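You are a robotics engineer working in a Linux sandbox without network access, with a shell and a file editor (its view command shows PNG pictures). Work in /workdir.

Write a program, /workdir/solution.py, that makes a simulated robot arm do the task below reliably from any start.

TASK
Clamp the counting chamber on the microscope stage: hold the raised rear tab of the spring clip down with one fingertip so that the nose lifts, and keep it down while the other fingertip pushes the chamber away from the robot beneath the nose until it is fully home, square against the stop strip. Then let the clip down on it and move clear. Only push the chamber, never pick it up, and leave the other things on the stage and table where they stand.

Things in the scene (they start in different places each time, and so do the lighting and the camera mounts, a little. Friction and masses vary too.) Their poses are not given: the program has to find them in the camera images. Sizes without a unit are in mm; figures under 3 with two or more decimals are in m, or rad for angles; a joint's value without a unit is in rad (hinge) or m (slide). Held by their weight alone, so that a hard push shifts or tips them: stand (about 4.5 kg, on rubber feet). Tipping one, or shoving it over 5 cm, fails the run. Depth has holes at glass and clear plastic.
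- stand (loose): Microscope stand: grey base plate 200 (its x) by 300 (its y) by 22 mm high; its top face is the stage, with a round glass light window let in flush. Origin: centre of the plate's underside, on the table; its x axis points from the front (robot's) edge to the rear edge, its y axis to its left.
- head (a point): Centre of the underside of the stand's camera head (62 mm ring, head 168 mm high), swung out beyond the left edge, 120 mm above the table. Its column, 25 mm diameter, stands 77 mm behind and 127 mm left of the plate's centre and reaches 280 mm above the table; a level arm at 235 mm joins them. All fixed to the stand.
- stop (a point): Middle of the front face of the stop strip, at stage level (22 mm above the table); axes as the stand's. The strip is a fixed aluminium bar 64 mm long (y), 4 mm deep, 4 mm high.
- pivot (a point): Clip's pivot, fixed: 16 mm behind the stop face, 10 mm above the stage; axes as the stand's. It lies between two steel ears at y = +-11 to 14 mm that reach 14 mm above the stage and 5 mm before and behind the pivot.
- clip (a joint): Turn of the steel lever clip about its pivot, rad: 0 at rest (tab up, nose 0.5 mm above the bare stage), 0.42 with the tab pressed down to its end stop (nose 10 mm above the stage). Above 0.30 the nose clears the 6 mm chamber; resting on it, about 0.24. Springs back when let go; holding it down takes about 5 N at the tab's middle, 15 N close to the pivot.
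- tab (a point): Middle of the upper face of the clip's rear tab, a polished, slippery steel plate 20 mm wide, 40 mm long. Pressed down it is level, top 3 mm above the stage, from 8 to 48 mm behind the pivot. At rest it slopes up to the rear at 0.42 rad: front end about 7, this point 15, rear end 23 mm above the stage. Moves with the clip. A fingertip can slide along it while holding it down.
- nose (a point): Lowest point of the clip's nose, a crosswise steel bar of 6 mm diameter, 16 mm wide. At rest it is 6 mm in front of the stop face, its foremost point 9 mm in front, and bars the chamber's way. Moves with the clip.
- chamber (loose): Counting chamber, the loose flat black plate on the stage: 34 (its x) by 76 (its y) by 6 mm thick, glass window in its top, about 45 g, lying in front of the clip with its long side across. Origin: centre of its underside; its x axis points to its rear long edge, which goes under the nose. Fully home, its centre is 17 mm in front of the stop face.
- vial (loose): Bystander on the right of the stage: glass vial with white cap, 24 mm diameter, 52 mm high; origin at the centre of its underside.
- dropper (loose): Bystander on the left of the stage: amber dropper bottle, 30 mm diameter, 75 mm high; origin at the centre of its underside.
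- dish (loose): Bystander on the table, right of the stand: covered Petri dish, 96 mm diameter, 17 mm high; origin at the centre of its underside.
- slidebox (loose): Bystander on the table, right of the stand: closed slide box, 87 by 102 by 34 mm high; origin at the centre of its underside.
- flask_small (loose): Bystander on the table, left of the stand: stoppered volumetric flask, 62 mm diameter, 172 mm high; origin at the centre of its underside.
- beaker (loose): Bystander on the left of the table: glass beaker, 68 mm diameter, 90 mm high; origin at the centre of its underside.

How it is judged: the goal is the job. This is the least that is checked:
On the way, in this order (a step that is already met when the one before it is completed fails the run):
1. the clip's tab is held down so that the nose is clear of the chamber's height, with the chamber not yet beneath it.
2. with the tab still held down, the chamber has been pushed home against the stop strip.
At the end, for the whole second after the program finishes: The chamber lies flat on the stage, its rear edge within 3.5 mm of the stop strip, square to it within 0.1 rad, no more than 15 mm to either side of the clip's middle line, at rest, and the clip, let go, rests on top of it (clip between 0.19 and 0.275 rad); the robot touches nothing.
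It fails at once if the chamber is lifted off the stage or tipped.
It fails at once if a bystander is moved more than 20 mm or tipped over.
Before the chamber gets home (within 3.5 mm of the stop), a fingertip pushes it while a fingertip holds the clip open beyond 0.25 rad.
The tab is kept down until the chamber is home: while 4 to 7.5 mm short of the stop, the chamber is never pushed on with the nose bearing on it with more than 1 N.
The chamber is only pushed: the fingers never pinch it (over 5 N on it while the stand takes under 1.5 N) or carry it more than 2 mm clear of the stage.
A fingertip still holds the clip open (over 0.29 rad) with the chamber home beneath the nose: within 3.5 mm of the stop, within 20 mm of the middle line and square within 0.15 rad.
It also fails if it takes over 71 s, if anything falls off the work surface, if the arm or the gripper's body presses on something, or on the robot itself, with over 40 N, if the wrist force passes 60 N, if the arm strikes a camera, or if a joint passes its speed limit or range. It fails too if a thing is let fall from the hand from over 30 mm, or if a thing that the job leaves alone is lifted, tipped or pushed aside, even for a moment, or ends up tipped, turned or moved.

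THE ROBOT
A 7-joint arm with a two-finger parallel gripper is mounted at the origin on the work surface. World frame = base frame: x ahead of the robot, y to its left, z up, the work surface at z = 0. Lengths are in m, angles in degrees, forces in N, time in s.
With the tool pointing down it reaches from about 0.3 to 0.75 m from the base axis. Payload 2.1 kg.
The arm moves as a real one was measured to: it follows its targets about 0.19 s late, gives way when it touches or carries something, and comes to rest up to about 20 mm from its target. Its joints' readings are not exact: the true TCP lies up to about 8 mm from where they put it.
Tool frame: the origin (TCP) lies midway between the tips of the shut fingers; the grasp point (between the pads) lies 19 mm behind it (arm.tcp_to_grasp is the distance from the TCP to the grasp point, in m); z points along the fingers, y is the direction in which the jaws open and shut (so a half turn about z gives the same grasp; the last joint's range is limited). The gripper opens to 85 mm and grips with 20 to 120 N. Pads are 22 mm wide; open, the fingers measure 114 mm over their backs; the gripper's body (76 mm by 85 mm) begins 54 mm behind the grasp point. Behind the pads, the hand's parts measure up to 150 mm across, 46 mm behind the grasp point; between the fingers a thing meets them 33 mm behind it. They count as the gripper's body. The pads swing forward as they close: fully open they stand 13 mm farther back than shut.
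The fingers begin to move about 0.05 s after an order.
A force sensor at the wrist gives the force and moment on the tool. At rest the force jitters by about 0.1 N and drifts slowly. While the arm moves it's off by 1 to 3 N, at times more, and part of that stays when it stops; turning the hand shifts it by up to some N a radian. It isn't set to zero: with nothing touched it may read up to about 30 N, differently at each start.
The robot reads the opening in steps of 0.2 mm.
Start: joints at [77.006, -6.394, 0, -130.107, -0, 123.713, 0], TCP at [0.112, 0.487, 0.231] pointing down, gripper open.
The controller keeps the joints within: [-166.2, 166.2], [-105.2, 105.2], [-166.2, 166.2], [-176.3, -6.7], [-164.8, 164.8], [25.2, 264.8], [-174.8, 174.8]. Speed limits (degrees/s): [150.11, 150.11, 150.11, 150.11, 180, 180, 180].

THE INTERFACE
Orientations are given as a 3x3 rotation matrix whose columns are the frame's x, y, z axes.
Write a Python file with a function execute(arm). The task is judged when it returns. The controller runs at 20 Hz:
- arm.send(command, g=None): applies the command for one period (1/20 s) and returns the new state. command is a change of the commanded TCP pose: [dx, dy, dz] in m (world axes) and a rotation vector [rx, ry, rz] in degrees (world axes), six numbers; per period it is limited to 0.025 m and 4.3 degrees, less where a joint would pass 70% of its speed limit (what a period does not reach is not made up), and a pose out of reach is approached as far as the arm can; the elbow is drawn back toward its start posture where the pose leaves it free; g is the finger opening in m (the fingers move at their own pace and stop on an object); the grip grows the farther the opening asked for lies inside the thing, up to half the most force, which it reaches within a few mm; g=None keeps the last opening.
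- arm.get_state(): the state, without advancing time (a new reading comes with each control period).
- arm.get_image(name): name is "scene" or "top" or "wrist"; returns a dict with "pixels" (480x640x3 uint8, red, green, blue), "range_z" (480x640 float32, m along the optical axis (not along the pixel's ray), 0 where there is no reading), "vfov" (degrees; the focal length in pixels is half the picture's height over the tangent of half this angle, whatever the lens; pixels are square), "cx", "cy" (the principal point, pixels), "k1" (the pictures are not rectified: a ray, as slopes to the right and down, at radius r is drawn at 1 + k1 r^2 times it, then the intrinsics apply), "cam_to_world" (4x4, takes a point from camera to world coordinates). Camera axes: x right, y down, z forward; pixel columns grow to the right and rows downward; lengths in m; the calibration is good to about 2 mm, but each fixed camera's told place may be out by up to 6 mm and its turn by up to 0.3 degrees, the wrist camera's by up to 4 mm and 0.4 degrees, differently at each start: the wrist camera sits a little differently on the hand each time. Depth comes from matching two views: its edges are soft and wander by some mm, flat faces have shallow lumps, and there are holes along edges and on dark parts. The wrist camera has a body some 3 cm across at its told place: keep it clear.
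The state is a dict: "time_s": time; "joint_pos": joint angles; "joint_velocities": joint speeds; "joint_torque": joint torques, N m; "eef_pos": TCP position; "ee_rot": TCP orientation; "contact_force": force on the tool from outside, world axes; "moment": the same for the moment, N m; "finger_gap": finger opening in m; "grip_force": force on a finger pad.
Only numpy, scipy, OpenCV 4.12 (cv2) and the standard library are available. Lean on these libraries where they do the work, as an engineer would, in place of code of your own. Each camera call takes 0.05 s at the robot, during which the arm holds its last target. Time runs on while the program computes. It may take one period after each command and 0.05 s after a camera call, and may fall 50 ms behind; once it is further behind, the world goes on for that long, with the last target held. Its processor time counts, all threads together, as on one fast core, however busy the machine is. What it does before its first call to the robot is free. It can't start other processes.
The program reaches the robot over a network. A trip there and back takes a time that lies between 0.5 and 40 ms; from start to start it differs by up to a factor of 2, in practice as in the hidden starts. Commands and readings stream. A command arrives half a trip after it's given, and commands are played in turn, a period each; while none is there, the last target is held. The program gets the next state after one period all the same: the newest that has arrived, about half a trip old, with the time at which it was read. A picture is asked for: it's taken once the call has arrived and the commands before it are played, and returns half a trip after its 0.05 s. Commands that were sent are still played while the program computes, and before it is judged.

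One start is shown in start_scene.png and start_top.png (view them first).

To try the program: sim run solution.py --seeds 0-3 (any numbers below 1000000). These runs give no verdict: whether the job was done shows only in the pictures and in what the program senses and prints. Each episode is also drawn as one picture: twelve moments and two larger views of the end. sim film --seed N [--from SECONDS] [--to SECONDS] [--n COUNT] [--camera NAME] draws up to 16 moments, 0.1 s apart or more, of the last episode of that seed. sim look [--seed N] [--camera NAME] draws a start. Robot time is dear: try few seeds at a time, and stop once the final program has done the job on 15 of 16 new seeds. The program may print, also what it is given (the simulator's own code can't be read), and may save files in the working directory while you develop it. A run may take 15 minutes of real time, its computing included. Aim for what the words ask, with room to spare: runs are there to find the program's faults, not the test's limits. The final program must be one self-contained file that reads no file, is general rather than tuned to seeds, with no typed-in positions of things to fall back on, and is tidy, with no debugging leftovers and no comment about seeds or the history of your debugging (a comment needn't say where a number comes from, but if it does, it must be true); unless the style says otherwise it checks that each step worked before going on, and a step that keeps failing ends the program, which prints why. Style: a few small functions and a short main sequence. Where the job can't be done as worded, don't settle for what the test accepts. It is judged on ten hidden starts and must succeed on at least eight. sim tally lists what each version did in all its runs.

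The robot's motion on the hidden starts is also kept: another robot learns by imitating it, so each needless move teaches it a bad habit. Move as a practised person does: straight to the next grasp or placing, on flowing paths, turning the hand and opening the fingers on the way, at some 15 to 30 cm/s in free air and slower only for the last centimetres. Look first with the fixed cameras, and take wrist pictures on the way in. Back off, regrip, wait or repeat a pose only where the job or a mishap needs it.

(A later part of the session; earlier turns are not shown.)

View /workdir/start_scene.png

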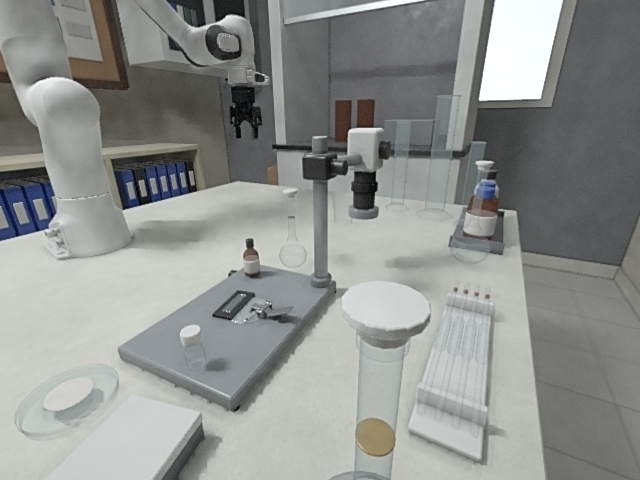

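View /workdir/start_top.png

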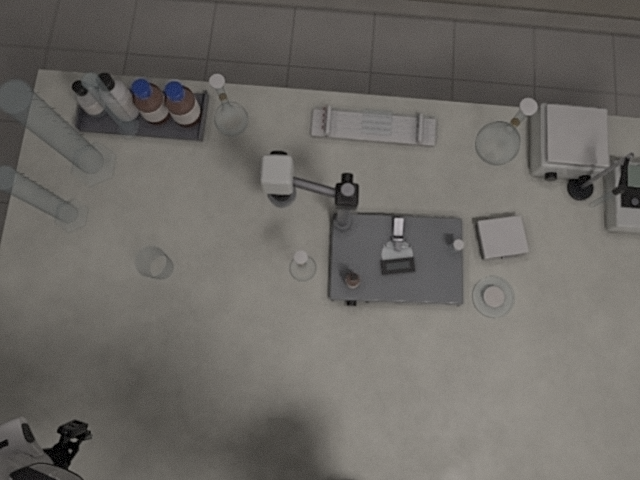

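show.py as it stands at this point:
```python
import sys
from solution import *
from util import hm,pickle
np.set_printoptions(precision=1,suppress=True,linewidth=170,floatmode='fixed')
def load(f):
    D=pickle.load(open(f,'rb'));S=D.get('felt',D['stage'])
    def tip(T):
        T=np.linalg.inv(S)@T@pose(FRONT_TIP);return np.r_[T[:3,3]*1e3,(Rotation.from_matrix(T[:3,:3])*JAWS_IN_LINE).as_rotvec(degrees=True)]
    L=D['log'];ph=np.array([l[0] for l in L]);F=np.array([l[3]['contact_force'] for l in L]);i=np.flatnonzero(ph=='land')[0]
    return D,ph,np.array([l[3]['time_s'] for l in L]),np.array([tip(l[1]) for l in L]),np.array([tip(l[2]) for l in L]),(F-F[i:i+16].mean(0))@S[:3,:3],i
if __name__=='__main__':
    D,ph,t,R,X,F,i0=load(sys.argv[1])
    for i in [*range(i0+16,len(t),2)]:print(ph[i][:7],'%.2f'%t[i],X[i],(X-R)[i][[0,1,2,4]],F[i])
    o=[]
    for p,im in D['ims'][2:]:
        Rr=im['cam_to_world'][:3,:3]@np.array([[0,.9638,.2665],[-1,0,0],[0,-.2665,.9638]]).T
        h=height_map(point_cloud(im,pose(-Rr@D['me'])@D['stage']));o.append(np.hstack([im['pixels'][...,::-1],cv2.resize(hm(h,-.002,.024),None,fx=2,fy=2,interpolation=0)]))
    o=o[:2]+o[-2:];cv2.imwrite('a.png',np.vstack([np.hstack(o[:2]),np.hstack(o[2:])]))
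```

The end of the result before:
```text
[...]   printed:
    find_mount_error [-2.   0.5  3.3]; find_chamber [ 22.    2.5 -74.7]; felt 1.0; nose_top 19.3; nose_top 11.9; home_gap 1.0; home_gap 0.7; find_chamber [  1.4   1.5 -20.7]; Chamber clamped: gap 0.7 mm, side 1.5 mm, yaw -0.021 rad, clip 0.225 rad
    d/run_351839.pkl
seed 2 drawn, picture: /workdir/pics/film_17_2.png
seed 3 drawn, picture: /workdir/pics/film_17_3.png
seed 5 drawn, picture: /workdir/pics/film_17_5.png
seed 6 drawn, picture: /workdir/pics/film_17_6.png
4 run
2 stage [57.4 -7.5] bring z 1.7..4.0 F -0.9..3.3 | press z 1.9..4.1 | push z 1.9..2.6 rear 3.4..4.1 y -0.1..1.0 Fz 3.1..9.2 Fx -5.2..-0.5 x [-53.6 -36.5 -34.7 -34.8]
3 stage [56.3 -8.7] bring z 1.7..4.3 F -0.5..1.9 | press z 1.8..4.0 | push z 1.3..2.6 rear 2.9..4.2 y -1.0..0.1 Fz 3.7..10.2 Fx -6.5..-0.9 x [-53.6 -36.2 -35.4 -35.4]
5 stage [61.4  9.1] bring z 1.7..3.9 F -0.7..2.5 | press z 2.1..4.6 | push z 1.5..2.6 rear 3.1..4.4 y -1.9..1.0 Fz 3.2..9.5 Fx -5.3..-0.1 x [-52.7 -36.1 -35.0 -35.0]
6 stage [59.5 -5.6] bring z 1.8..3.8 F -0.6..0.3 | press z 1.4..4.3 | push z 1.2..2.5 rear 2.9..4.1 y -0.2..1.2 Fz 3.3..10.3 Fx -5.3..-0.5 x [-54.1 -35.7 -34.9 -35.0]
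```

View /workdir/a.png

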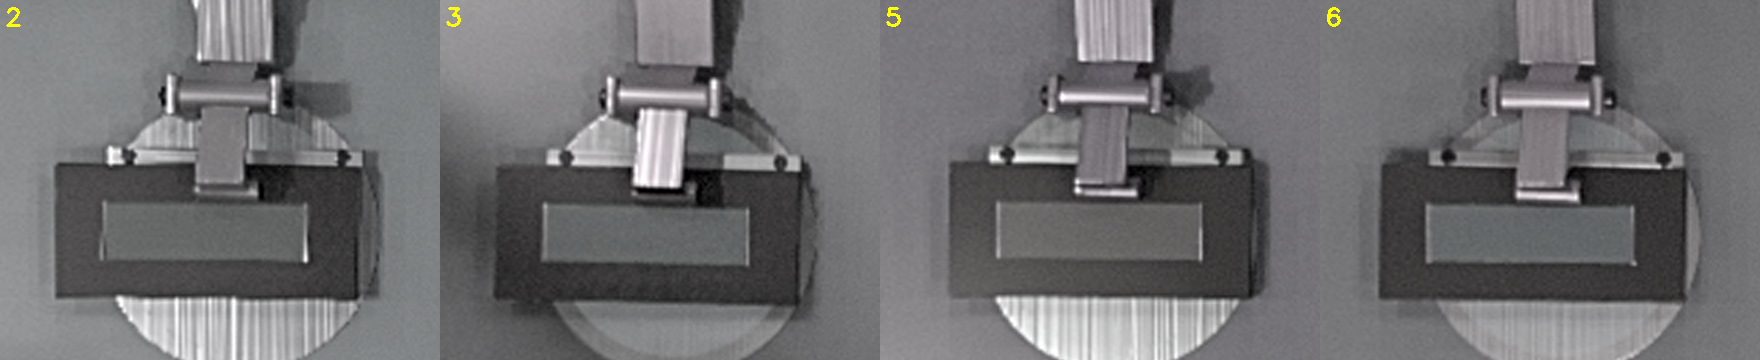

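```bash
cd /workdir; cat solution.py
```

View /workdir/pics/film_17_5.png

```text
"""Clamp the counting chamber under the spring clip of the microscope stage.

The jaws stay open, in line with the clip. The hand comes down leaning back, so
that the rear fingertip passes over the clip while the front one brings the
chamber within the jaws' span of the tab. It then rocks upright, which presses
the tab down, slides on until the chamber is home, and lifts off.

Poses are 4x4 matrices. The "stage frame" has the stand's axes and its origin
in the middle of the stop face, at stage level. Lengths are in m.
"""
from collections import deque
from functools import lru_cache

import cv2
import numpy as np
from scipy import ndimage
from scipy.interpolate import BPoly
from scipy.spatial.transform import Rotation, Slerp

cv2.setNumThreads(1)

PERIOD = 0.05
PLATE = (0.200, 0.300, 0.022)
CHAMBER = (0.034, 0.076, 0.006)
STOP_SIZE = 0.004
PIVOT_X, PIVOT_Z = 0.016, 0.010
TAB_DOWN_Z, TAB_FRICTION = 0.003, 0.35

PAD_SETBACK, PAD_HALF_WIDTH, PAD_THICKNESS, SPAN = 0.013, 0.011, 0.0075, 0.0854
FRONT_TIP = np.array([0, -SPAN / 2, -PAD_SETBACK])  # its inner edge, tool frame
REAR_TIP = FRONT_TIP * [1, -1, 1]
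JAWS_IN_LINE = Rotation.from_matrix([[0, 1, 0], [1, 0, 0], [0, 0, -1]])

LEAN_CLEAR, LEAN_PRESS = 12.0, 1.2  # degrees: rear tip over the clip, on the tab
TIP_Z = 0.003                       # front tip's inner edge while the hand leans
PRESS_Z = 0.002                     # the same while the rear tip holds the tab down
READY_GAP = 0.018                   # chamber to stop when the tab is pressed
HOME_GAP = 0.002
NOSE_LIFT = 0.006                   # least rise of the nose for the chamber to pass freely
CLIP_RESTING = (0.19, 0.275)        # rad
TOUCH_FORCE, MAX_BRACE, MAX_PUSH = 2.0, 8.0, 9.0  # N

CELL = 0.001                        # height map: rows along x, columns along y
MAP_CORNER, MAP_SHAPE = np.array([-0.125, -0.075]), (240, 150)


class StepFailed(Exception):
    """A step did not work; the message says why."""


def pose(position, rotation=Rotation.identity()):
    matrix = np.eye(4)
    matrix[:3, :3], matrix[:3, 3] = rotation.as_matrix(), position
    return matrix


def transform(matrix, points):
    return cv2.transform(points[:, None], matrix[:3])[:, 0]


def twist(start, end):
    """Shift and rotation vector that lead from one pose to another."""
    turn = Rotation.from_matrix(end[:3, :3] @ start[:3, :3].T)
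    return np.r_[end[:3, 3] - start[:3, 3], turn.as_rotvec()]


def displaced(start, change):
    """The pose to which a twist leads."""
    return pose(start[:3, 3] + change[:3], Rotation.from_rotvec(change[3:]) * Rotation.from_matrix(start[:3, :3]))


# ---------------------------------------------------------------- seeing

def lens(vfov, cx, cy, k1):
    focal = 240 / np.tan(np.radians(vfov) / 2)
    return np.array([[focal, 0, cx], [0, focal, cy], [0, 0, 1]]), np.array([k1, 0, 0, 0])


def lens_data(image):
    return tuple(float(image[key]) for key in ("vfov", "cx", "cy", "k1"))


@lru_cache
def pixel_rays(data):
    pixels = np.dstack(np.meshgrid(np.arange(640), np.arange(480))).astype(np.float32)
    slopes = cv2.undistortPoints(pixels.reshape(-1, 1, 2), *lens(*data))
    return cv2.convertPointsToHomogeneous(slopes)[:, 0]


def point_cloud(image, frame=np.eye(4)):
    """The picture's depth readings as points in the given frame."""
    depth = image["range_z"].ravel()
    points = (pixel_rays(lens_data(image)) * depth[:, None]).compress(depth > 0, axis=0)
    return transform(np.linalg.inv(frame) @ image["cam_to_world"], points)


def level(points, tolerances):
    """Frame lying in the dominant plane near z = 0."""
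    points = points[abs(points[:, 2]) < 0.03]
    design = np.c_[points[:, :2], np.ones(len(points))]
    plane = np.array([0, 0, np.median(points[:, 2])])
    for tolerance in tolerances:
        near = abs(points[:, 2] - design @ plane) < tolerance
        plane = np.linalg.lstsq(design[near], points[near, 2], rcond=None)[0]
    return pose([0, 0, plane[2]], Rotation.from_rotvec([plane[1], -plane[0], 0]))


def height_map(points, corner=MAP_CORNER, shape=MAP_SHAPE, cell=CELL):
    """Mean height in each cell; small holes take the nearest reading, large ones are 0."""
    row, col = (np.rint((points[:, i] - corner[i]) / cell).astype(int) for i in (0, 1))
    inside = (row >= 0) & (row < shape[0]) & (col >= 0) & (col < shape[1]) & (points[:, 2] < 0.04)
    index = (row * shape[1] + col)[inside]
    count = np.bincount(index, minlength=np.prod(shape)).reshape(shape)
    total = np.bincount(index, points[inside, 2], np.prod(shape)).reshape(shape)
    distance, nearest = ndimage.distance_transform_edt(count == 0, return_indices=True)
    return np.float32(total / np.maximum(count, 1))[tuple(nearest)] * (distance < 2.5)


def find_plate(image):
    """Rough pose of the middle of the stage, from the top camera."""
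    corner, shape, cell = np.array([0.2, -0.45]), (130, 180), 0.005
    points = point_cloud(image)
    heights = height_map(transform(np.linalg.inv(level(points[::23], (0.012, 0.006, 0.005))), points),
                         corner, shape, cell)
    raised = np.float32(abs(heights - PLATE[2]) < 0.009)
    x, y = np.mgrid[-38:39, -38:39] * cell
    fits = []
    for yaw in np.radians(np.arange(-44, 45, 2)):
        along, across = x * np.cos(yaw) + y * np.sin(yaw), y * np.cos(yaw) - x * np.sin(yaw)
        outline = np.float32((abs(along) < PLATE[0] / 2) & (abs(across) < PLATE[1] / 2))
        cover = cv2.filter2D(raised, -1, outline / outline.sum(), borderType=cv2.BORDER_CONSTANT)
        _, best, _, place = cv2.minMaxLoc(cover)
        fits.append((best, place[::-1], yaw))
    cover, place, yaw = max(fits)
    if cover < 0.7:
        raise StepFailed("the stand was not found in the top view")
    return pose([*(corner + np.array(place) * cell), PLATE[2]], Rotation.from_euler("z", yaw))


def pad_outline(margin):
    """Points just inside and just outside the open pads' outline as the wrist camera sees it."""
    w, inner, outer, tip = PAD_HALF_WIDTH, SPAN / 2, SPAN / 2 + PAD_THICKNESS, -PAD_SETBACK
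    edges = [([-w, inner, tip], [-w, outer, tip], [-1, 0, 0.3]),
             ([-w, inner, tip], [w, inner, tip], [0, -1, 0.3]),
             ([w, inner, tip], [w, inner, tip - 0.012], [0.3, -1, 0]),
             ([-w, outer, tip], [-w, outer, tip - 0.010], [-0.3, 1, 0])]
    points = np.vstack([np.linspace(a, b, 8)[1:-1] for a, b, _ in edges])
    outward = np.repeat([n for _, _, n in edges], 6, axis=0) * margin
    both = np.array([points - outward, points + outward])
    return np.concatenate([both, both * [1, -1, 1]], axis=1)


def find_mount_error(image, tool):
    """How far the wrist camera sits from its told place (tool axes), from where it sees the pads."""
    grey = cv2.cvtColor(image["pixels"], cv2.COLOR_RGB2GRAY)
    grey = cv2.GaussianBlur(grey / np.median(grey), (0, 0), 1)
    tool_to_camera = np.linalg.inv(image["cam_to_world"]) @ tool
    matrix, distortion = lens(*lens_data(image))
    error = np.zeros(3)
    for step, count, margin in ((0.001, 6, 0.0012), (0.00025, 7, 0.0005)):
        trials = error + step * (np.indices((2 * count + 1,) * 3).reshape(3, -1).T - count)
        seen = transform(tool_to_camera, (pad_outline(margin) - trials[:, None, None]).reshape(-1, 3))
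        slopes = seen[:, :2] / seen[:, 2:]
        slopes *= 1 + distortion[0] * (slopes ** 2).sum(1, keepdims=True)
        pixels = slopes * matrix[0, 0] + matrix[:2, 2]
        shade = ndimage.map_coordinates(grey, pixels.T[::-1], order=1).reshape(len(trials), 2, 2, -1)
        contrast = np.sqrt(np.maximum(shade[:, 1] - shade[:, 0], 0)).mean(2).min(1)  # of the worse pad
        error = trials[contrast.argmax()]
    if contrast.max() < 0.25:
        print("The pads are unclear in the wrist view; using the camera's told place.")
        return np.zeros(3)
    return error


def clip_template():
    """Height map of the stop strip and the resting clip, and the stage origin's cell in it."""
    x, y = np.mgrid[-13:60, -38:39]
    parts = [((abs(x - 2) <= 2) & (abs(y) <= 32), 3.5),               # stop strip, mm
             ((x >= -9) & (x <= 26) & (abs(y) <= 7), 11),             # lever
             ((abs(x - 16) <= 4) & (abs(y) <= 14), 13.5),             # ears and pin
             ((x > 26) & (abs(y) <= 10), 7 + (x - 26) * np.tan(0.42))]  # tab
    heights = np.max([where * height for where, height in parts], axis=0) / 1000
    return cv2.GaussianBlur(np.float32(heights), (0, 0), 1), (13, 38)


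def find_stage(points):
    """The stage frame, from wrist points given in the rough frame of the plate."""
    some = points[::17]
    flat = level(some[(abs(some[:, 0]) < 0.085) & (abs(some[:, 1]) < 0.08)], (0.005, 0.0025, 0.0015))
    heights = height_map(transform(np.linalg.inv(flat), points)).clip(0, 0.025)
    template, (row, col) = clip_template()
    _, match, _, place = cv2.minMaxLoc(cv2.matchTemplate(heights, template, cv2.TM_CCOEFF_NORMED))
    if match < 0.7:
        raise StepFailed("the clip was not found in the wrist view")
    _, warp = cv2.findTransformECC(template, heights, np.float32(np.c_[np.eye(2), place]),
                                   cv2.MOTION_EUCLIDEAN, (cv2.TERM_CRITERIA_COUNT, 15, 0), None, 3)
    origin = MAP_CORNER + (warp @ [col, row, 1])[::-1] * CELL
    return flat @ pose([*origin, 0], Rotation.from_euler("z", np.arcsin(warp[0, 1])))


def find_chamber(heights):
    """The chamber's gap to the stop, the side offset of its front edge, and its yaw."""
    top = abs(heights - CHAMBER[2]) < 0.003
    top[int((-0.012 - MAP_CORNER[0]) / CELL):] = False  # only what lies in front of the nose
    labels, _ = ndimage.label(ndimage.binary_opening(top, np.ones((7, 7))))
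    top = labels == 1 + np.bincount(labels.ravel(), minlength=2)[1:].argmax()
    if top.sum() * CELL ** 2 < 0.35 * CHAMBER[0] * CHAMBER[1]:
        raise StepFailed("the chamber was not found in the wrist view")
    cols = np.flatnonzero(top.sum(0) > top.sum(0).max() / 2)[4:-4]
    edge = np.float32(np.c_[top.argmax(0)[cols] - 0.5, cols - cols.mean()])
    dx, dy, x, y = cv2.fitLine(edge, cv2.DIST_HUBER, 0, 0.01, 0.001).ravel()
    front, side = MAP_CORNER + CELL * np.array([x - y * dx / dy, cols.mean()])
    return -front - CHAMBER[0], side, -np.arctan(dx / dy)


def home_gap(heights):
    """Gap of a chamber that is about home, from its front edge to the stop strip's rear edge."""
    first, last = np.rint((np.array([-0.030, -0.020]) - MAP_CORNER[1]) / CELL).astype(int)
    x = np.arange(-0.070, 0.010, CELL / 10)
    profile = np.interp((x - MAP_CORNER[0]) / CELL, range(len(heights)), np.median(heights[:, first:last], 1))
    chamber, strip = x[profile > CHAMBER[2] / 2], x[profile > STOP_SIZE / 2]
    if len(chamber) == 0 or chamber[0] > -0.030:
        raise StepFailed("the chamber is not before the stop strip")
    return strip[-1] - chamber[0] - CHAMBER[0] - STOP_SIZE


def patch(heights, x_from, x_to, half_width):
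    """The part of the height map that lies on the clip's middle line between two x."""
    first, last = np.rint(([[x_from, -half_width], [x_to, half_width]] - MAP_CORNER) / CELL).astype(int)
    return heights[first[0]:last[0] + 1, first[1]:last[1] + 1]


def nose_top(heights):
    """Height of the lever above the nose."""
    return np.percentile(patch(heights, -0.008, -0.004, 0.005), 70)


def tab_slope(heights):
    """Slope of the free tab, from the height of its middle."""
    reach, rise = 0.028, np.median(patch(heights, PIVOT_X + 0.024, PIVOT_X + 0.032, 0.004)) - PIVOT_Z
    return np.arctan2(rise, reach) + np.arcsin((PIVOT_Z - TAB_DOWN_Z) / np.hypot(rise, reach))


# ---------------------------------------------------------------- moving

LINKS = [(0, 0.333, 0), (0, 0, -90), (0, 0.316, 90), (0.0825, 0, 90),
         (-0.0825, 0.384, -90), (0, 0, 90), (0.088, 0.107, 90)]  # modified DH: a, d, alpha
# The arm's spring, damper and mass: a part acting at the flange and a part in the joints (SI).
STIFFNESS = ([400] * 3 + [15] * 3, [40, 30, 50, 25, 35, 25, 10])
DAMPING = ([37] * 3 + [2.5] * 3, [5, 7, 6, 6.5, 3.5, 2.4, 1])
INERTIA = ([4.5] * 3 + [0.01] * 3, [0.6, 0.8, 0.5, 0.5, 0.05, 0.03, 0.05])
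JOINT_FRICTION = np.array([0.5, 1.2, 0.5, 0.95, 0.6, 0.7, 0.5])
SAG_FORCE = 2.0
LAG_PERIODS, GAIN_P, GAIN_I = 3, 0.4, 1.2


def jacobian(joint_pos, point=None):
    """Jacobian of a point fixed to the hand; by default of the flange."""
    frame, origins, axes = np.eye(4), [], []
    for (a, d, alpha), angle in zip(LINKS, joint_pos):
        frame = frame @ pose([a, 0, 0], Rotation.from_euler("XZ", [alpha, angle], degrees=True))
        frame = frame @ pose([0, 0, d])
        origins.append(frame[:3, 3])
        axes.append(frame[:3, 2])
    levers = (origins[-1] if point is None else point) - np.array(origins)
    return np.c_[np.cross(axes, levers), axes].T


class Hand:
    """Follows paths closely: the arm's lag and friction are fed forward, the rest is fed back."""

    def __init__(self, arm):
        self.arm, self.state = arm, arm.get_state()
        self.command = self.target = self.tool()
        self.due = deque([self.target], maxlen=LAG_PERIODS)
        self.speed, self.sliding, self.integral = np.zeros(7), np.zeros(7), np.zeros(6)
        self.readings = deque([self.state["contact_force"]], maxlen=6)
        self.force_zero = self.readings[0]
        self.brace = 0.0  # the most upward force on the rear fingertip that the arm makes up for
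        self.mount_error = find_mount_error(arm.get_image("wrist"), self.target)

    def tool(self):
        return pose(self.state["eef_pos"], Rotation.from_matrix(self.state["ee_rot"]))

    def tip(self, frame):
        """Where the front fingertip is in the given frame."""
        return (np.linalg.inv(frame) @ self.tool() @ pose(FRONT_TIP))[:3, 3]

    def tare(self):
        self.force_zero = np.mean(self.readings, axis=0)

    def force(self, periods=1):
        return np.mean(list(self.readings)[-periods:], axis=0) - self.force_zero

    def relax(self):
        """Stop straining toward a target that a contact keeps the hand from."""
        self.target, self.integral = self.tool(), np.zeros(6)
        self.due.extend([self.target] * LAG_PERIODS)

    def look(self, frame):
        """Wrist camera points in the given frame."""
        self.step(self.target)
        shift = pose(-self.state["ee_rot"] @ self.mount_error)
        points = point_cloud(self.arm.get_image("wrist"), shift @ frame)
        self.due.extend([self.target] * LAG_PERIODS)
        self.state = self.arm.get_state()
        return points

    def tab_load(self, motion):
        """Force and moment that the tab's spring and friction put on the hand."""
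        lever = self.state["ee_rot"] @ REAR_TIP
        slip = (motion[:3] + np.cross(motion[3:], lever))[:2]
        drag = -TAB_FRICTION * slip / (np.linalg.norm(slip) + 0.00005)
        force = 0.85 * np.clip(self.force()[2], 0, self.brace) * np.r_[drag, 1]
        return np.r_[force, np.cross(lever, force)]

    def feed_forward(self, motion):
        """How far the command must lead the hand for it to make this motion in a period."""
        flange = jacobian(self.state["joint_pos"])
        tcp = jacobian(self.state["joint_pos"], self.state["eef_pos"])
        spring, damper, mass = (flange.T @ np.diag(outer) @ flange + np.diag(inner)
                                for outer, inner in (STIFFNESS, DAMPING, INERTIA))
        speed = np.linalg.pinv(tcp) @ motion / PERIOD
        self.sliding = np.clip(self.sliding + speed * PERIOD / 0.0005, -1, 1)
        torque = (mass @ (speed - self.speed) / PERIOD + damper @ speed + JOINT_FRICTION * self.sliding
                  + SAG_FORCE * flange[2] - tcp.T @ self.tab_load(motion))
        self.speed = speed
        return tcp @ np.linalg.solve(spring, torque) - motion / 2

    def step(self, target):
        """Aim at the target for one period."""
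        motion, error = twist(self.target, target), twist(self.tool(), self.due[0])
        slowness = 1 / (1 + (np.linalg.norm(motion[:3]) / PERIOD / 0.06) ** 2)
        self.integral = np.clip(self.integral + GAIN_I * PERIOD * slowness * error, -0.02, 0.02)
        lead = self.feed_forward(motion) + GAIN_P * error + self.integral
        change = twist(self.command, displaced(target, lead))
        change /= max(1, np.linalg.norm(change[:3]) / 0.023, np.linalg.norm(change[3:]) / 0.065)
        self.state = self.arm.send(np.r_[change[:3], np.degrees(change[3:])])
        self.command, self.target = displaced(self.command, change), target
        self.due.append(target)
        self.readings.append(self.state["contact_force"])

    def move(self, goal, seconds, via=(), until=lambda: False):
        """Ease along a Bezier curve to the goal; True if the condition ended the move early."""
        path = BPoly(np.array([self.target[:3, 3], *via, goal[:3, 3]])[:, None], [0, 1])
        turn = Slerp([0, 1], Rotation.from_matrix([self.target[:3, :3], goal[:3, :3]]))
        for t in np.linspace(0, 1, round(seconds / PERIOD) + 1)[1:]:
            share = t * t * (3 - 2 * t)
            self.step(pose(path(share), turn(share)))
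            if until():
                return True
        return False


def stance(stage, tip, lean):
    """Tool pose with the front fingertip at `tip` (stage frame) and the rear one raised by `lean`."""
    return stage @ pose(tip, Rotation.from_euler("y", -lean, degrees=True) * JAWS_IN_LINE) @ pose(-FRONT_TIP)


def nudged(hand, stage, shift):
    """The hand's target, shifted along the stage's axes."""
    return pose(stage[:3, :3] @ shift) @ hand.target


# ---------------------------------------------------------------- the job

def approach(hand, plate):
    """Cross above the glassware and curve down to where the wrist camera sees the whole clip."""
    view = stance(plate, [-0.05, 0.02, 0.11], LEAN_CLEAR)
    start, above = hand.target[:3, 3], np.r_[view[:2, 3], 0.25]
    hand.move(view, np.linalg.norm(above - start) / 0.19, via=[(start + above) / 2, above])


def survey(hand, plate):
    """The stage frame and a height map in it."""
    points = hand.look(plate)
    stage = find_stage(points)
    return plate @ stage, height_map(transform(np.linalg.inv(stage), points))


def land(hand, stage, gap, side, yaw):
    """Set the front fingertip down before the chamber; returns the stage frame at the height felt."""
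    if gap > 0.058 or abs(side) > 0.025 or abs(yaw) > 0.5:
        raise StepFailed("the chamber does not lie in front of the clip")
    x = -CHAMBER[0] - gap - PAD_HALF_WIDTH * abs(np.tan(yaw)) - 0.006
    *via, goal = (stance(stage, [x, side, z], LEAN_CLEAR) for z in (0.008, 0.007, 0.006, 0.005, -0.004))
    hand.tare()
    if not hand.move(goal, 2.2, via=[point[:3, 3] for point in via],
                     until=lambda: hand.tip(stage)[2] < 0.012 and hand.force()[2] > TOUCH_FORCE):
        raise StepFailed("the fingertip did not meet the stage")
    height = hand.tip(stage)[2] - PAD_THICKNESS * np.sin(np.radians(LEAN_CLEAR))
    if height > 0.005:
        raise StepFailed("the fingertip came down on something above the stage")
    stage = stage @ pose([0, 0, height])
    hand.move(stance(stage, [x, side, TIP_Z], LEAN_CLEAR), 0.2)
    return stage


def bring_within_span(hand, stage, gap, side):
    """Slide the chamber to a little short of the nose, steering it toward the middle line."""
    push = max(gap - READY_GAP, 0)
    lane = side - np.clip(side, -0.3 * push - 0.002, 0.3 * push + 0.002)
    hand.move(stance(stage, [-CHAMBER[0] - READY_GAP, lane, TIP_Z], LEAN_CLEAR), 0.6 + push / 0.04)
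    return lane


def press_tab(hand, stage, lane, nose_is_up):
    """Rock upright about the front fingertip, so that the rear one holds the tab down."""
    hand.brace = MAX_BRACE
    hand.move(stance(stage, [-CHAMBER[0] - READY_GAP - 0.001, lane, PRESS_Z], LEAN_PRESS), 1.5)
    for _ in range(3):
        if nose_is_up():
            return
        hand.move(nudged(hand, stage, [0, 0, -0.001]), 0.4)
    raise StepFailed("the clip's nose did not lift")


def push_home(hand, stage, lane):
    """Slide along the tab until the chamber is against the stop strip."""
    def blocked():
        return -hand.force(periods=4) @ stage[:3, 0] > MAX_PUSH

    hand.move(nudged(hand, stage, [READY_GAP + 0.003, -np.clip(lane, -0.004, 0.004), 0]), 1.4, until=blocked)
    for _ in range(3):
        gap = home_gap(height_map(hand.look(stage)))
        if gap < HOME_GAP:
            return
        hand.move(nudged(hand, stage, [min(gap, 0.006) + 0.001, 0, 0]), 0.7, until=blocked)
    raise StepFailed(f"the chamber stays {gap * 1000:.1f} mm short of the stop")


def release(hand, stage):
    """Draw the front fingertip off the chamber, let the clip down gently, and rise clear."""
    hand.relax()
    via = [nudged(hand, stage, [-0.006, 0, z])[:3, 3] for z in (0.0, 0.005, 0.008, 0.010)]
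    hand.move(nudged(hand, stage, [-0.015, 0, 0.10]), 1.9, via=via)


def check_clamped(hand, stage, rest_slope):
    heights = height_map(hand.look(stage))
    gap, (_, side, yaw) = home_gap(heights), find_chamber(heights)
    clip = rest_slope - tab_slope(heights)
    seen = f"gap {gap * 1000:.1f} mm, side {side * 1000:.1f} mm, yaw {yaw:.3f} rad, clip {clip:.3f} rad"
    if gap > 0.003 or abs(side) > 0.015 or abs(yaw) > 0.1 or not CLIP_RESTING[0] < clip < CLIP_RESTING[1]:
        raise StepFailed(f"the chamber is not clamped: {seen}")
    print(f"Chamber clamped: {seen}")


def execute(arm):
    try:
        plate = find_plate(arm.get_image("top"))
        hand = Hand(arm)
        approach(hand, plate)
        seen, before = survey(hand, plate)
        gap, side, yaw = find_chamber(before)
        felt = land(hand, seen, gap, side, yaw)
        lane = bring_within_span(hand, felt, gap, side)
        try:
            press_tab(hand, felt, lane,
                      lambda: nose_top(height_map(hand.look(seen))) > nose_top(before) + NOSE_LIFT)
            push_home(hand, seen, lane)
        finally:
            release(hand, seen)
        check_clamped(hand, seen, tab_slope(before))
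    except StepFailed as failure:
        print(f"Stopped: {failure}")
```

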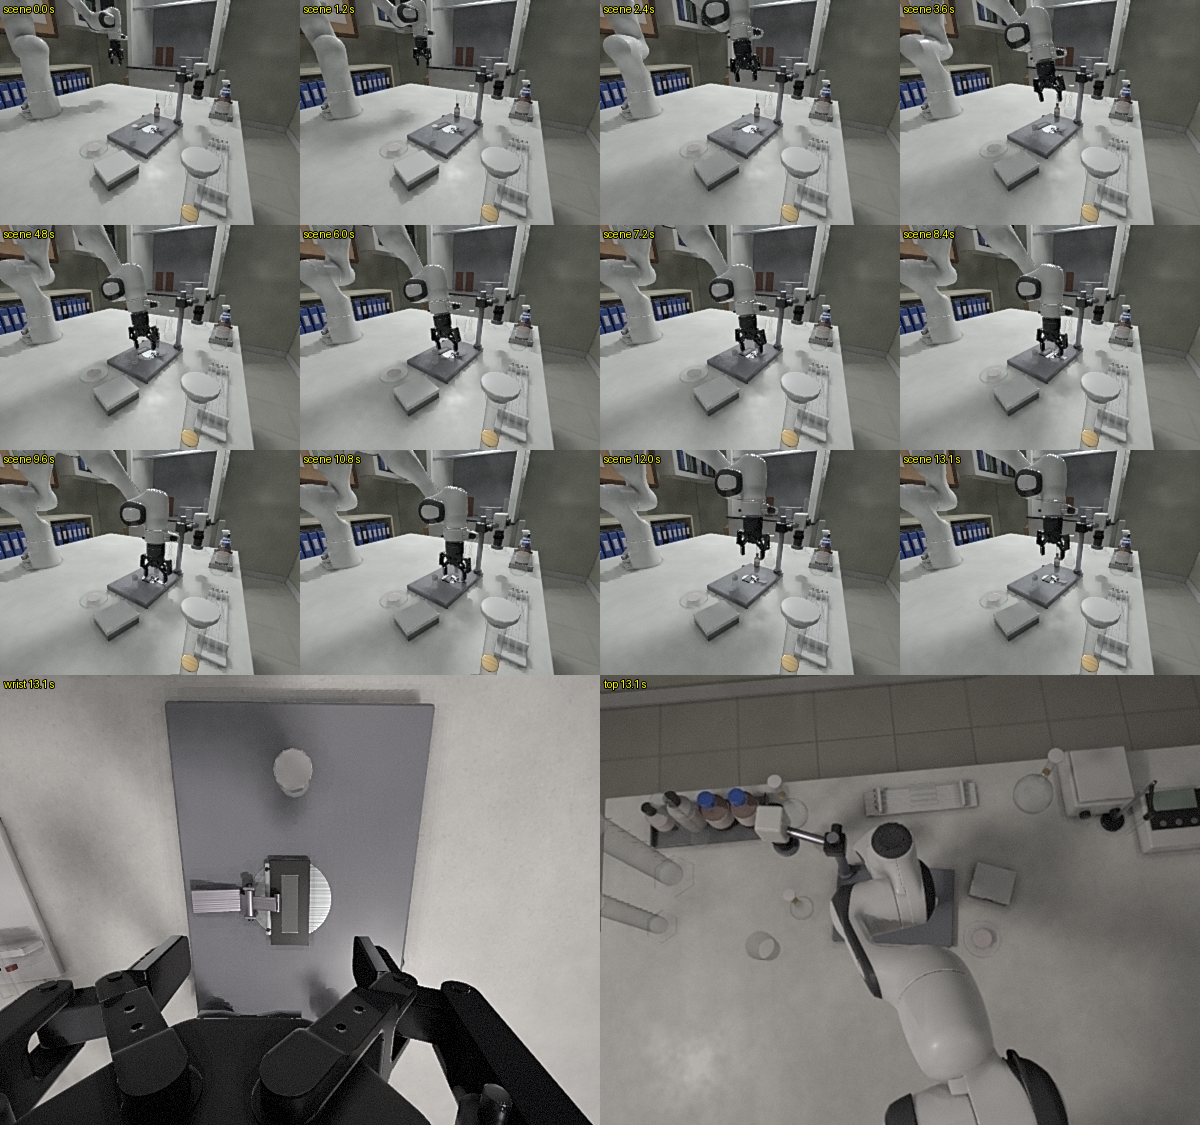

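```bash
cd /workdir; python3 - <<'E'
from show import *
import glob
for f in sorted(glob.glob('d/run*')):
    D,ph,t,R,X,F,i0=load(f);v=np.linalg.norm(np.diff(X[:,:3],axis=0),axis=1)/np.diff(t)
    print(f,'tip above table beyond plate edge %.0f, over dropper zone %.0f, peak speed %.0f'%(X[X[:,1]>130,2].min()+22,X[X[:,1]>45,2].min()+22,np.percentile(v,99)))
s=open('solution.py').read()
def rep(a,b):
    global s
    assert a in s,a
    s=s.replace(a,b)
rep('''    return pose(start[:3, 3] + change[:3], Rotation.from_rotvec(change[3:]) * Rotation.from_matrix(start[:3, :3]))''',
'''    rotation = Rotation.from_rotvec(change[3:]) * Rotation.from_matrix(start[:3, :3])
    return pose(start[:3, 3] + change[:3], rotation)''')
rep('''    for _ in range(3):
        if nose_is_up():
            return
        hand.move(nudged(hand, stage, [0, 0, -0.001]), 0.4)
''','''    for attempt in range(ATTEMPTS):
        if attempt:
            hand.move(nudged(hand, stage, [0, 0, -0.001]), 0.4)
        if nose_is_up():
            return
''')
rep('''    hand.move(nudged(hand, stage, [READY_GAP + 0.003, -np.clip(lane, -0.004, 0.004), 0]), 1.4, until=blocked)
    for _ in range(3):
''','''    stroke, seconds = [READY_GAP + 0.003, -np.clip(lane, -0.004, 0.004), 0], 1.4
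    for _ in range(ATTEMPTS):
        hand.move(nudged(hand, stage, stroke), seconds, until=blocked)
''')
rep('''        hand.move(nudged(hand, stage, [min(gap, 0.006) + 0.001, 0, 0]), 0.7, until=blocked)
''','''        stroke, seconds = [min(gap, 0.006) + 0.001, 0, 0], 0.7
''')
rep('9.0  # N\n','9.0  # N\nATTEMPTS = 3\n')
rep('HOME_GAP = 0.002\n','HOME_GAP = 0.002                    # largest measured gap that counts as home\n')
rep('''        contrast = np.sqrt(np.maximum(shade[:, 1] - shade[:, 0], 0)).mean(2).min(1)  # of the worse pad''','''        contrast = np.sqrt((shade[:, 1] - shade[:, 0]).clip(0)).mean(2).min(1)  # of the worse pad''')
open('solution.py','w').write(s)
E
sim run solution.py --seeds 100-107
```

```text
d/run_314719.pkl tip above table beyond plate edge 229, over dropper zone 192, peak speed 357
d/run_315775.pkl tip above table beyond plate edge 242, over dropper zone 200, peak speed 348
d/run_324672.pkl tip above table beyond plate edge 243, over dropper zone 201, peak speed 352
d/run_326148.pkl tip above table beyond plate edge 234, over dropper zone 189, peak speed 348
seed 100: ran (12.85 s, 0.07 s of it while the program computed)
  peaks (forces smoothed over 0.04 s; joint_speed as a share of its limit): {'wrist_N': 7.93, 'joint_speed': 0.2}
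  printed:
    Chamber clamped: gap -0.3 mm, side -2.0 mm, yaw -0.018 rad, clip 0.267 rad
seed 101: ran (13.32 s, 0.05 s of it while the program computed)
  peaks (forces smoothed over 0.04 s; joint_speed as a share of its limit): {'wrist_N': 9.78, 'joint_speed': 0.29}
  printed:
    Chamber clamped: gap 0.8 mm, side 2.5 mm, yaw -0.033 rad, clip 0.253 rad
seed 102: ran (12.79 s, 0.06 s of it while the program computed)
  peaks (forces smoothed over 0.04 s; joint_speed as a share of its limit): {'wrist_N': 9.85, 'joint_speed': 0.22}
  printed:
    Chamber clamped: gap 0.3 mm, side -1.0 mm, yaw -0.011 rad, clip 0.265 rad
seed 103: ran (13.07 s, 0.09 s of it while the program computed)
  peaks (forces smoothed over 0.04 s; joint_speed as a share of its limit): {'wrist_N': 9.11, 'joint_speed': 0.32}
  printed:
    Chamber clamped: gap 2.0 mm, side -3.0 mm, yaw -0.014 rad, clip 0.240 rad
seed 104: ran (13.71 s, 0.08 s of it while the program computed)
  peaks (forces smoothed over 0.04 s; joint_speed as a share of its limit): {'wrist_N': 10.83, 'joint_speed': 0.21}
  printed:
    Chamber clamped: gap -0.7 mm, side 2.0 mm, yaw -0.020 rad, clip 0.249 rad
seed 105: ran (12.62 s, 0.07 s of it while the program computed)
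  peaks (forces smoothed over 0.04 s; joint_speed as a share of its limit): {'wrist_N': 7.88, 'joint_speed': 0.24}
  printed:
    Chamber clamped: gap 0.5 mm, side -2.5 mm, yaw -0.023 rad, clip 0.263 rad
seed 106: ran (13.4 s, 0.05 s of it while the program computed)
  peaks (forces smoothed over 0.04 s; joint_speed as a share of its limit): {'wrist_N': 7.63, 'joint_speed': 0.31}
  printed:
    Chamber clamped: gap 1.8 mm, side -3.5 mm, yaw -0.024 rad, clip 0.245 rad
seed 107: ran (13.27 s, 0.07 s of it while the program computed)
  peaks (forces smoothed over 0.04 s; joint_speed as a share of its limit): {'wrist_N': 8.21, 'joint_speed': 0.31}
  printed:
    Chamber clamped: gap 1.5 mm, side -6.0 mm, yaw -0.031 rad, clip 0.250 rad
seed 100 drawn, picture: /workdir/pics/film_25_100.png
seed 101 drawn, picture: /workdir/pics/film_25_101.png
seed 102 drawn, picture: /workdir/pics/film_25_102.png
seed 103 drawn, picture: /workdir/pics/film_25_103.png
seed 104 drawn, picture: /workdir/pics/film_25_104.png
seed 105 drawn, picture: /workdir/pics/film_25_105.png
seed 106 drawn, picture: /workdir/pics/film_25_106.png
seed 107 drawn, picture: /workdir/pics/film_25_107.png
8 run
Traceback (most recent call last):
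  File "<stdin>", line 4, in <module>
  File "/workdir/show.py", line 9, in load
    L=D['log'];ph=np.array([l[0] for l in L]);F=np.array([l[3]['contact_force'] for l in L]);i=np.flatnonzero(ph=='land')[0]
                                                                                               ~~~~~~~~~~~~~~~~~~~~~~~~~~^^^
IndexError: index 0 is out of bounds for axis 0 with size 0
```

```bash
cd /workdir; sim run solution.py --seeds 108-115 | grep -v drawn; python3 - <<'E'
import cv2,glob,numpy as np
o=[];b=[]
for s in range(100,116):
    im=cv2.imread(glob.glob('pics/film_*_%d.png'%s)[0]);c=cv2.resize(im[835:965,205:345],None,fx=3,fy=3,interpolation=cv2.INTER_CUBIC);cv2.putText(c,str(s),(5,25),0,.8,(0,255,255),2);o.append(c)
    b.append(cv2.resize(np.hstack([im[60:200,50:230],im[510:650,950:1130]]),None,fx=1.35,fy=1.35))
for n,l in(('a',o),('b',b)):cv2.imwrite(n+'.png',np.vstack([np.hstack(l[i:i+4]) for i in range(0,16,4)]))
E
sim tally
```

View /workdir/a.png

View /workdir/b.png

```text
seed 108: ran (13.28 s, 0.07 s of it while the program computed)
  peaks (forces smoothed over 0.04 s; joint_speed as a share of its limit): {'wrist_N': 7.9, 'joint_speed': 0.24}
  printed:
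    Chamber clamped: gap 1.0 mm, side -7.0 mm, yaw -0.024 rad, clip 0.251 rad
seed 109: ran (12.66 s, 0.06 s of it while the program computed)
  peaks (forces smoothed over 0.04 s; joint_speed as a share of its limit): {'wrist_N': 9.76, 'joint_speed': 0.22}
  printed:
    Chamber clamped: gap 0.2 mm, side -4.0 mm, yaw -0.010 rad, clip 0.255 rad
seed 110: ran (13.32 s, 0.06 s of it while the program computed)
  peaks (forces smoothed over 0.04 s; joint_speed as a share of its limit): {'wrist_N': 8.68, 'joint_speed': 0.27}
  printed:
    Chamber clamped: gap -0.3 mm, side 1.0 mm, yaw -0.023 rad, clip 0.249 rad
seed 111: ran (13.25 s, 0.05 s of it while the program computed)
  peaks (forces smoothed over 0.04 s; joint_speed as a share of its limit): {'wrist_N': 8.95, 'joint_speed': 0.3}
  printed:
    Chamber clamped: gap 1.0 mm, side -4.5 mm, yaw -0.002 rad, clip 0.228 rad
seed 112: ran (12.95 s, 0.17 s of it while the program computed)
  peaks (forces smoothed over 0.04 s; joint_speed as a share of its limit): {'wrist_N': 7.19, 'joint_speed': 0.18}
  printed:
    Chamber clamped: gap -0.1 mm, side -1.0 mm, yaw -0.018 rad, clip 0.273 rad
seed 113: ran (13.43 s, 0.09 s of it while the program computed)
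  peaks (forces smoothed over 0.04 s; joint_speed as a share of its limit): {'wrist_N': 10.55, 'joint_speed': 0.28}
  printed:
    Chamber clamped: gap 1.1 mm, side 5.0 mm, yaw -0.003 rad, clip 0.232 rad
seed 114: ran (13.48 s, 0.12 s of it while the program computed)
  peaks (forces smoothed over 0.04 s; joint_speed as a share of its limit): {'wrist_N': 8.92, 'joint_speed': 0.32}
  printed:
    Chamber clamped: gap 0.5 mm, side -1.5 mm, yaw -0.002 rad, clip 0.228 rad
seed 115: ran (13.23 s, 0.08 s of it while the program computed)
  peaks (forces smoothed over 0.04 s; joint_speed as a share of its limit): {'wrist_N': 8.49, 'joint_speed': 0.32}
  printed:
    Chamber clamped: gap 0.0 mm, side -2.5 mm, yaw -0.000 rad, clip 0.230 rad
8 run
version 1, grab.py: 4 runs, on seeds 0-3; peak wrist force 0 N, highest fall 0 mm, largest shift of a thing to be left alone 0 mm
version 2, probe.py: 2 runs, on seeds 0-1; peak wrist force 1 N, highest fall 0 mm, largest shift of a thing to be left alone 0 mm
version 3, t.py: 1 runs, on seeds 2; peak wrist force 27 N, highest fall 3 mm, largest shift of a thing to be left alone 80 mm
version 4, t.py: 1 runs, on seeds 3; peak wrist force 1 N, highest fall 0 mm, largest shift of a thing to be left alone 0 mm
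version 5, t.py: 1 runs, on seeds 0; peak wrist force 18 N, highest fall 0 mm, largest shift of a thing to be left alone 0 mm
version 6, t.py: 1 runs, on seeds 1; peak wrist force 12 N, highest fall 1 mm, largest shift of a thing to be left alone 0 mm
version 7, t.py: 3 runs, on seeds 2-4; peak wrist force 11 N, highest fall 0 mm, largest shift of a thing to be left alone 0 mm
version 8, t.py: 4 runs, on seeds 2-3,5-6; peak wrist force 10 N, highest fall 0 mm, largest shift of a thing to be left alone 0 mm
version 9, solution.py as it stands: 16 runs, on seeds 100-115; peak wrist force 11 N, highest fall 0 mm, largest shift of a thing to be left alone 0 mm
```

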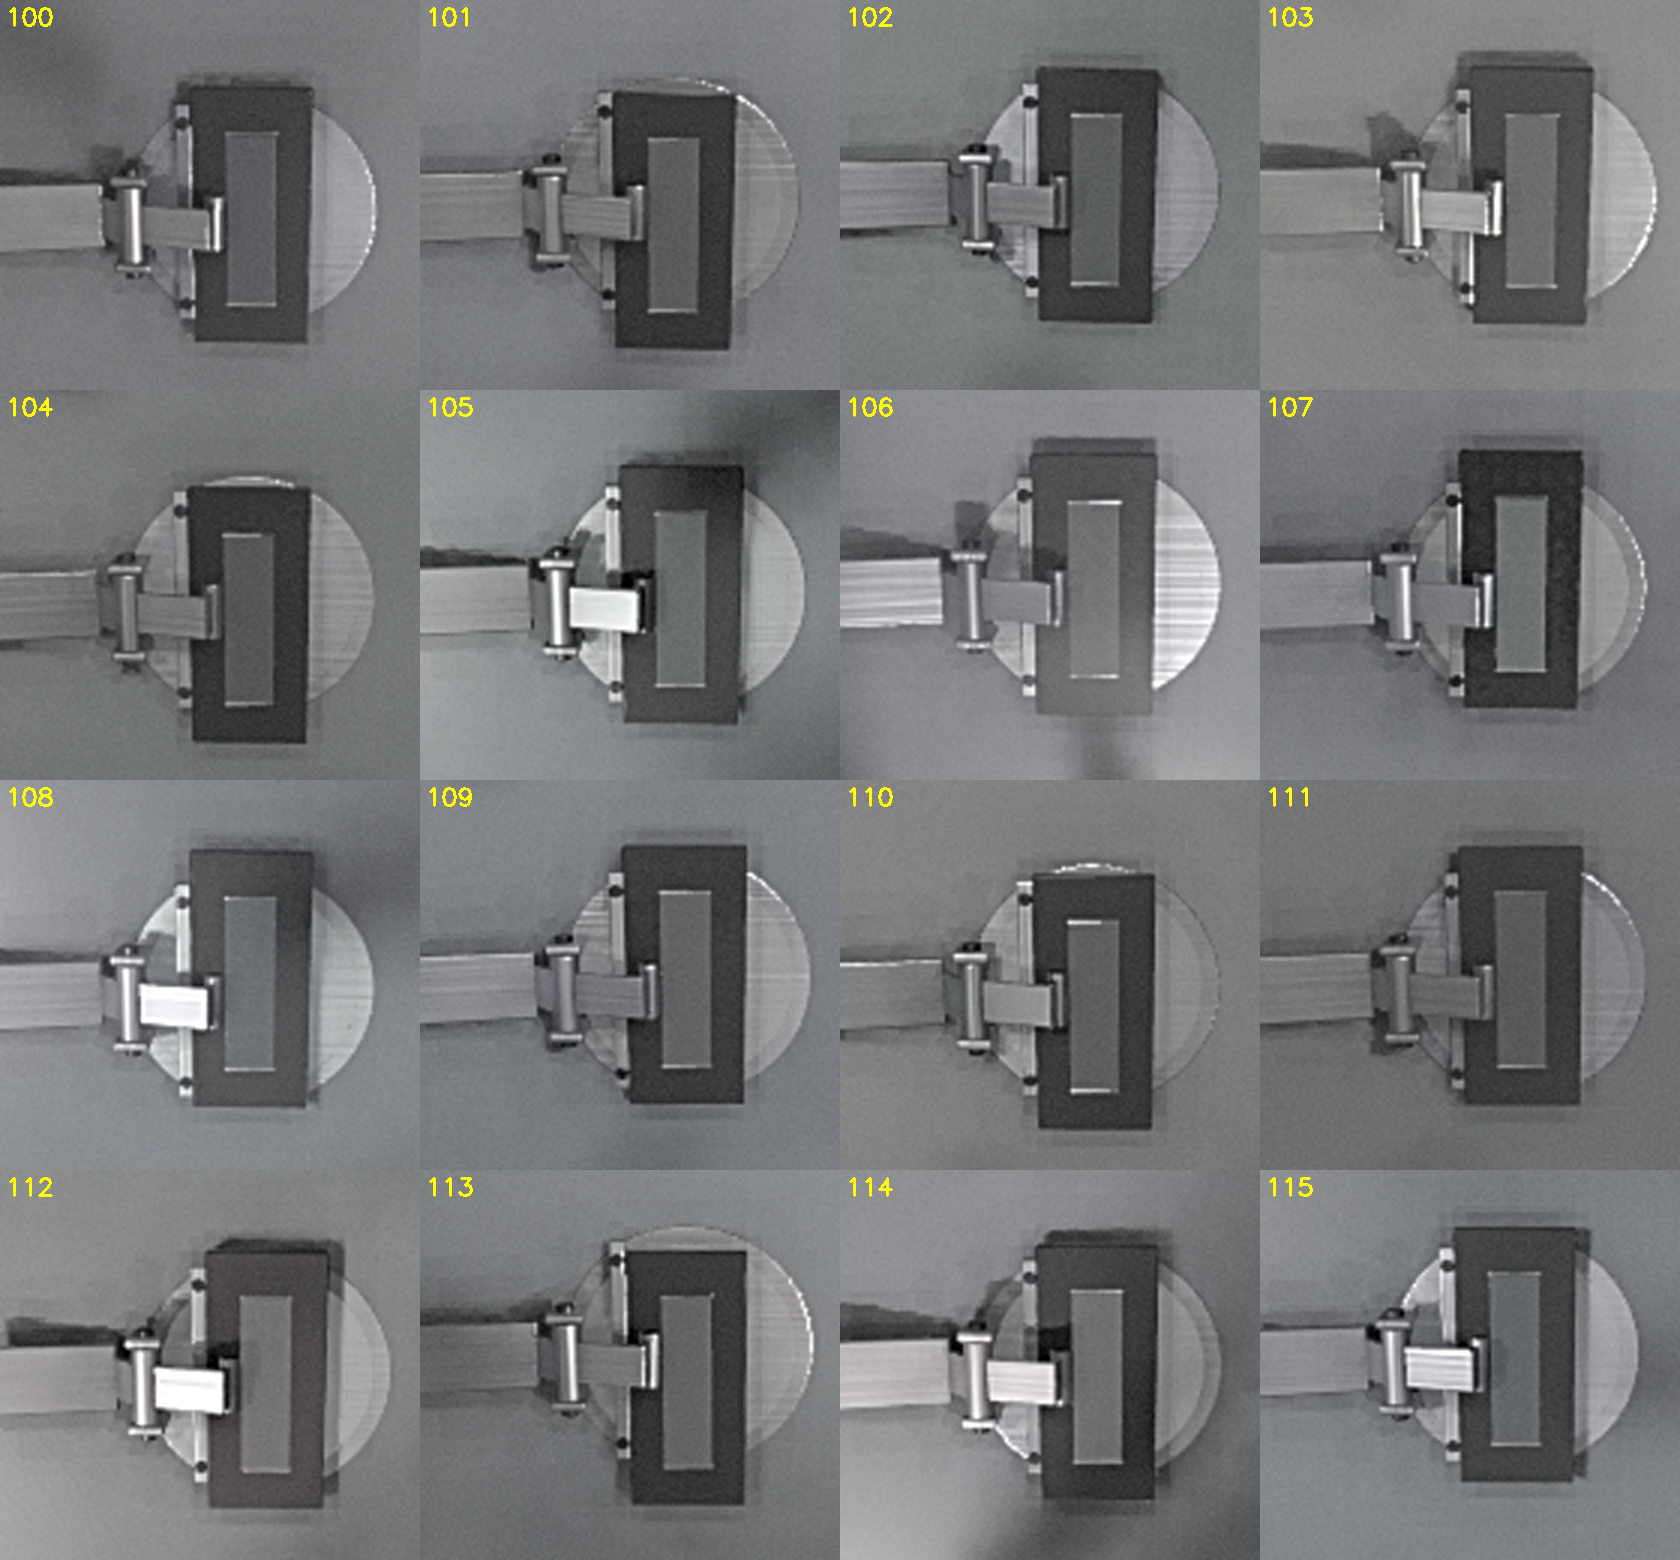

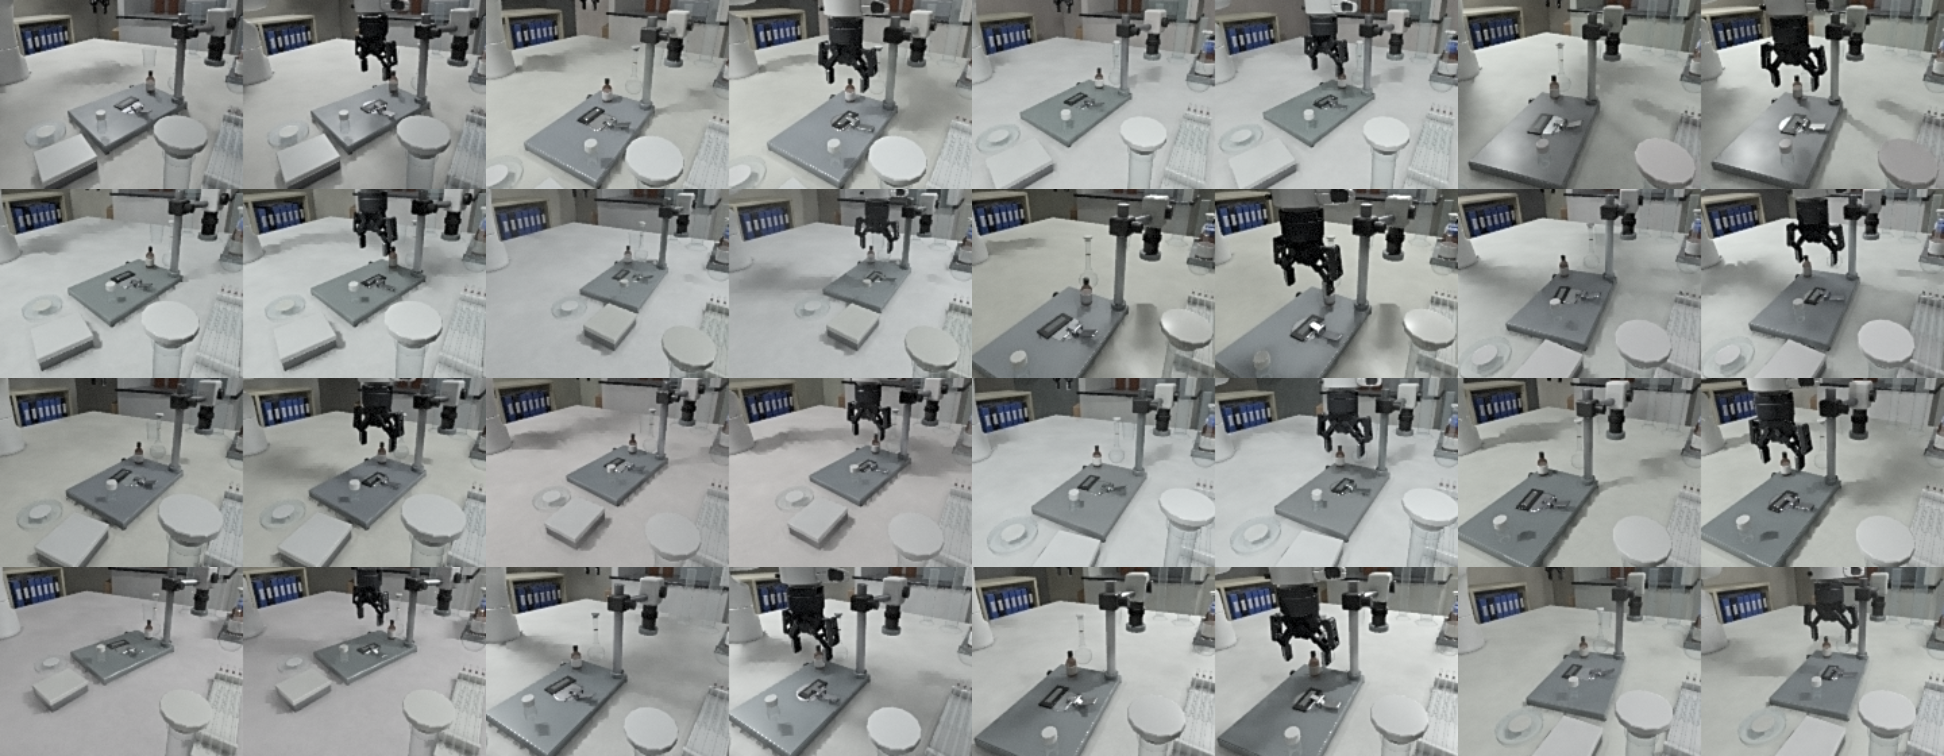

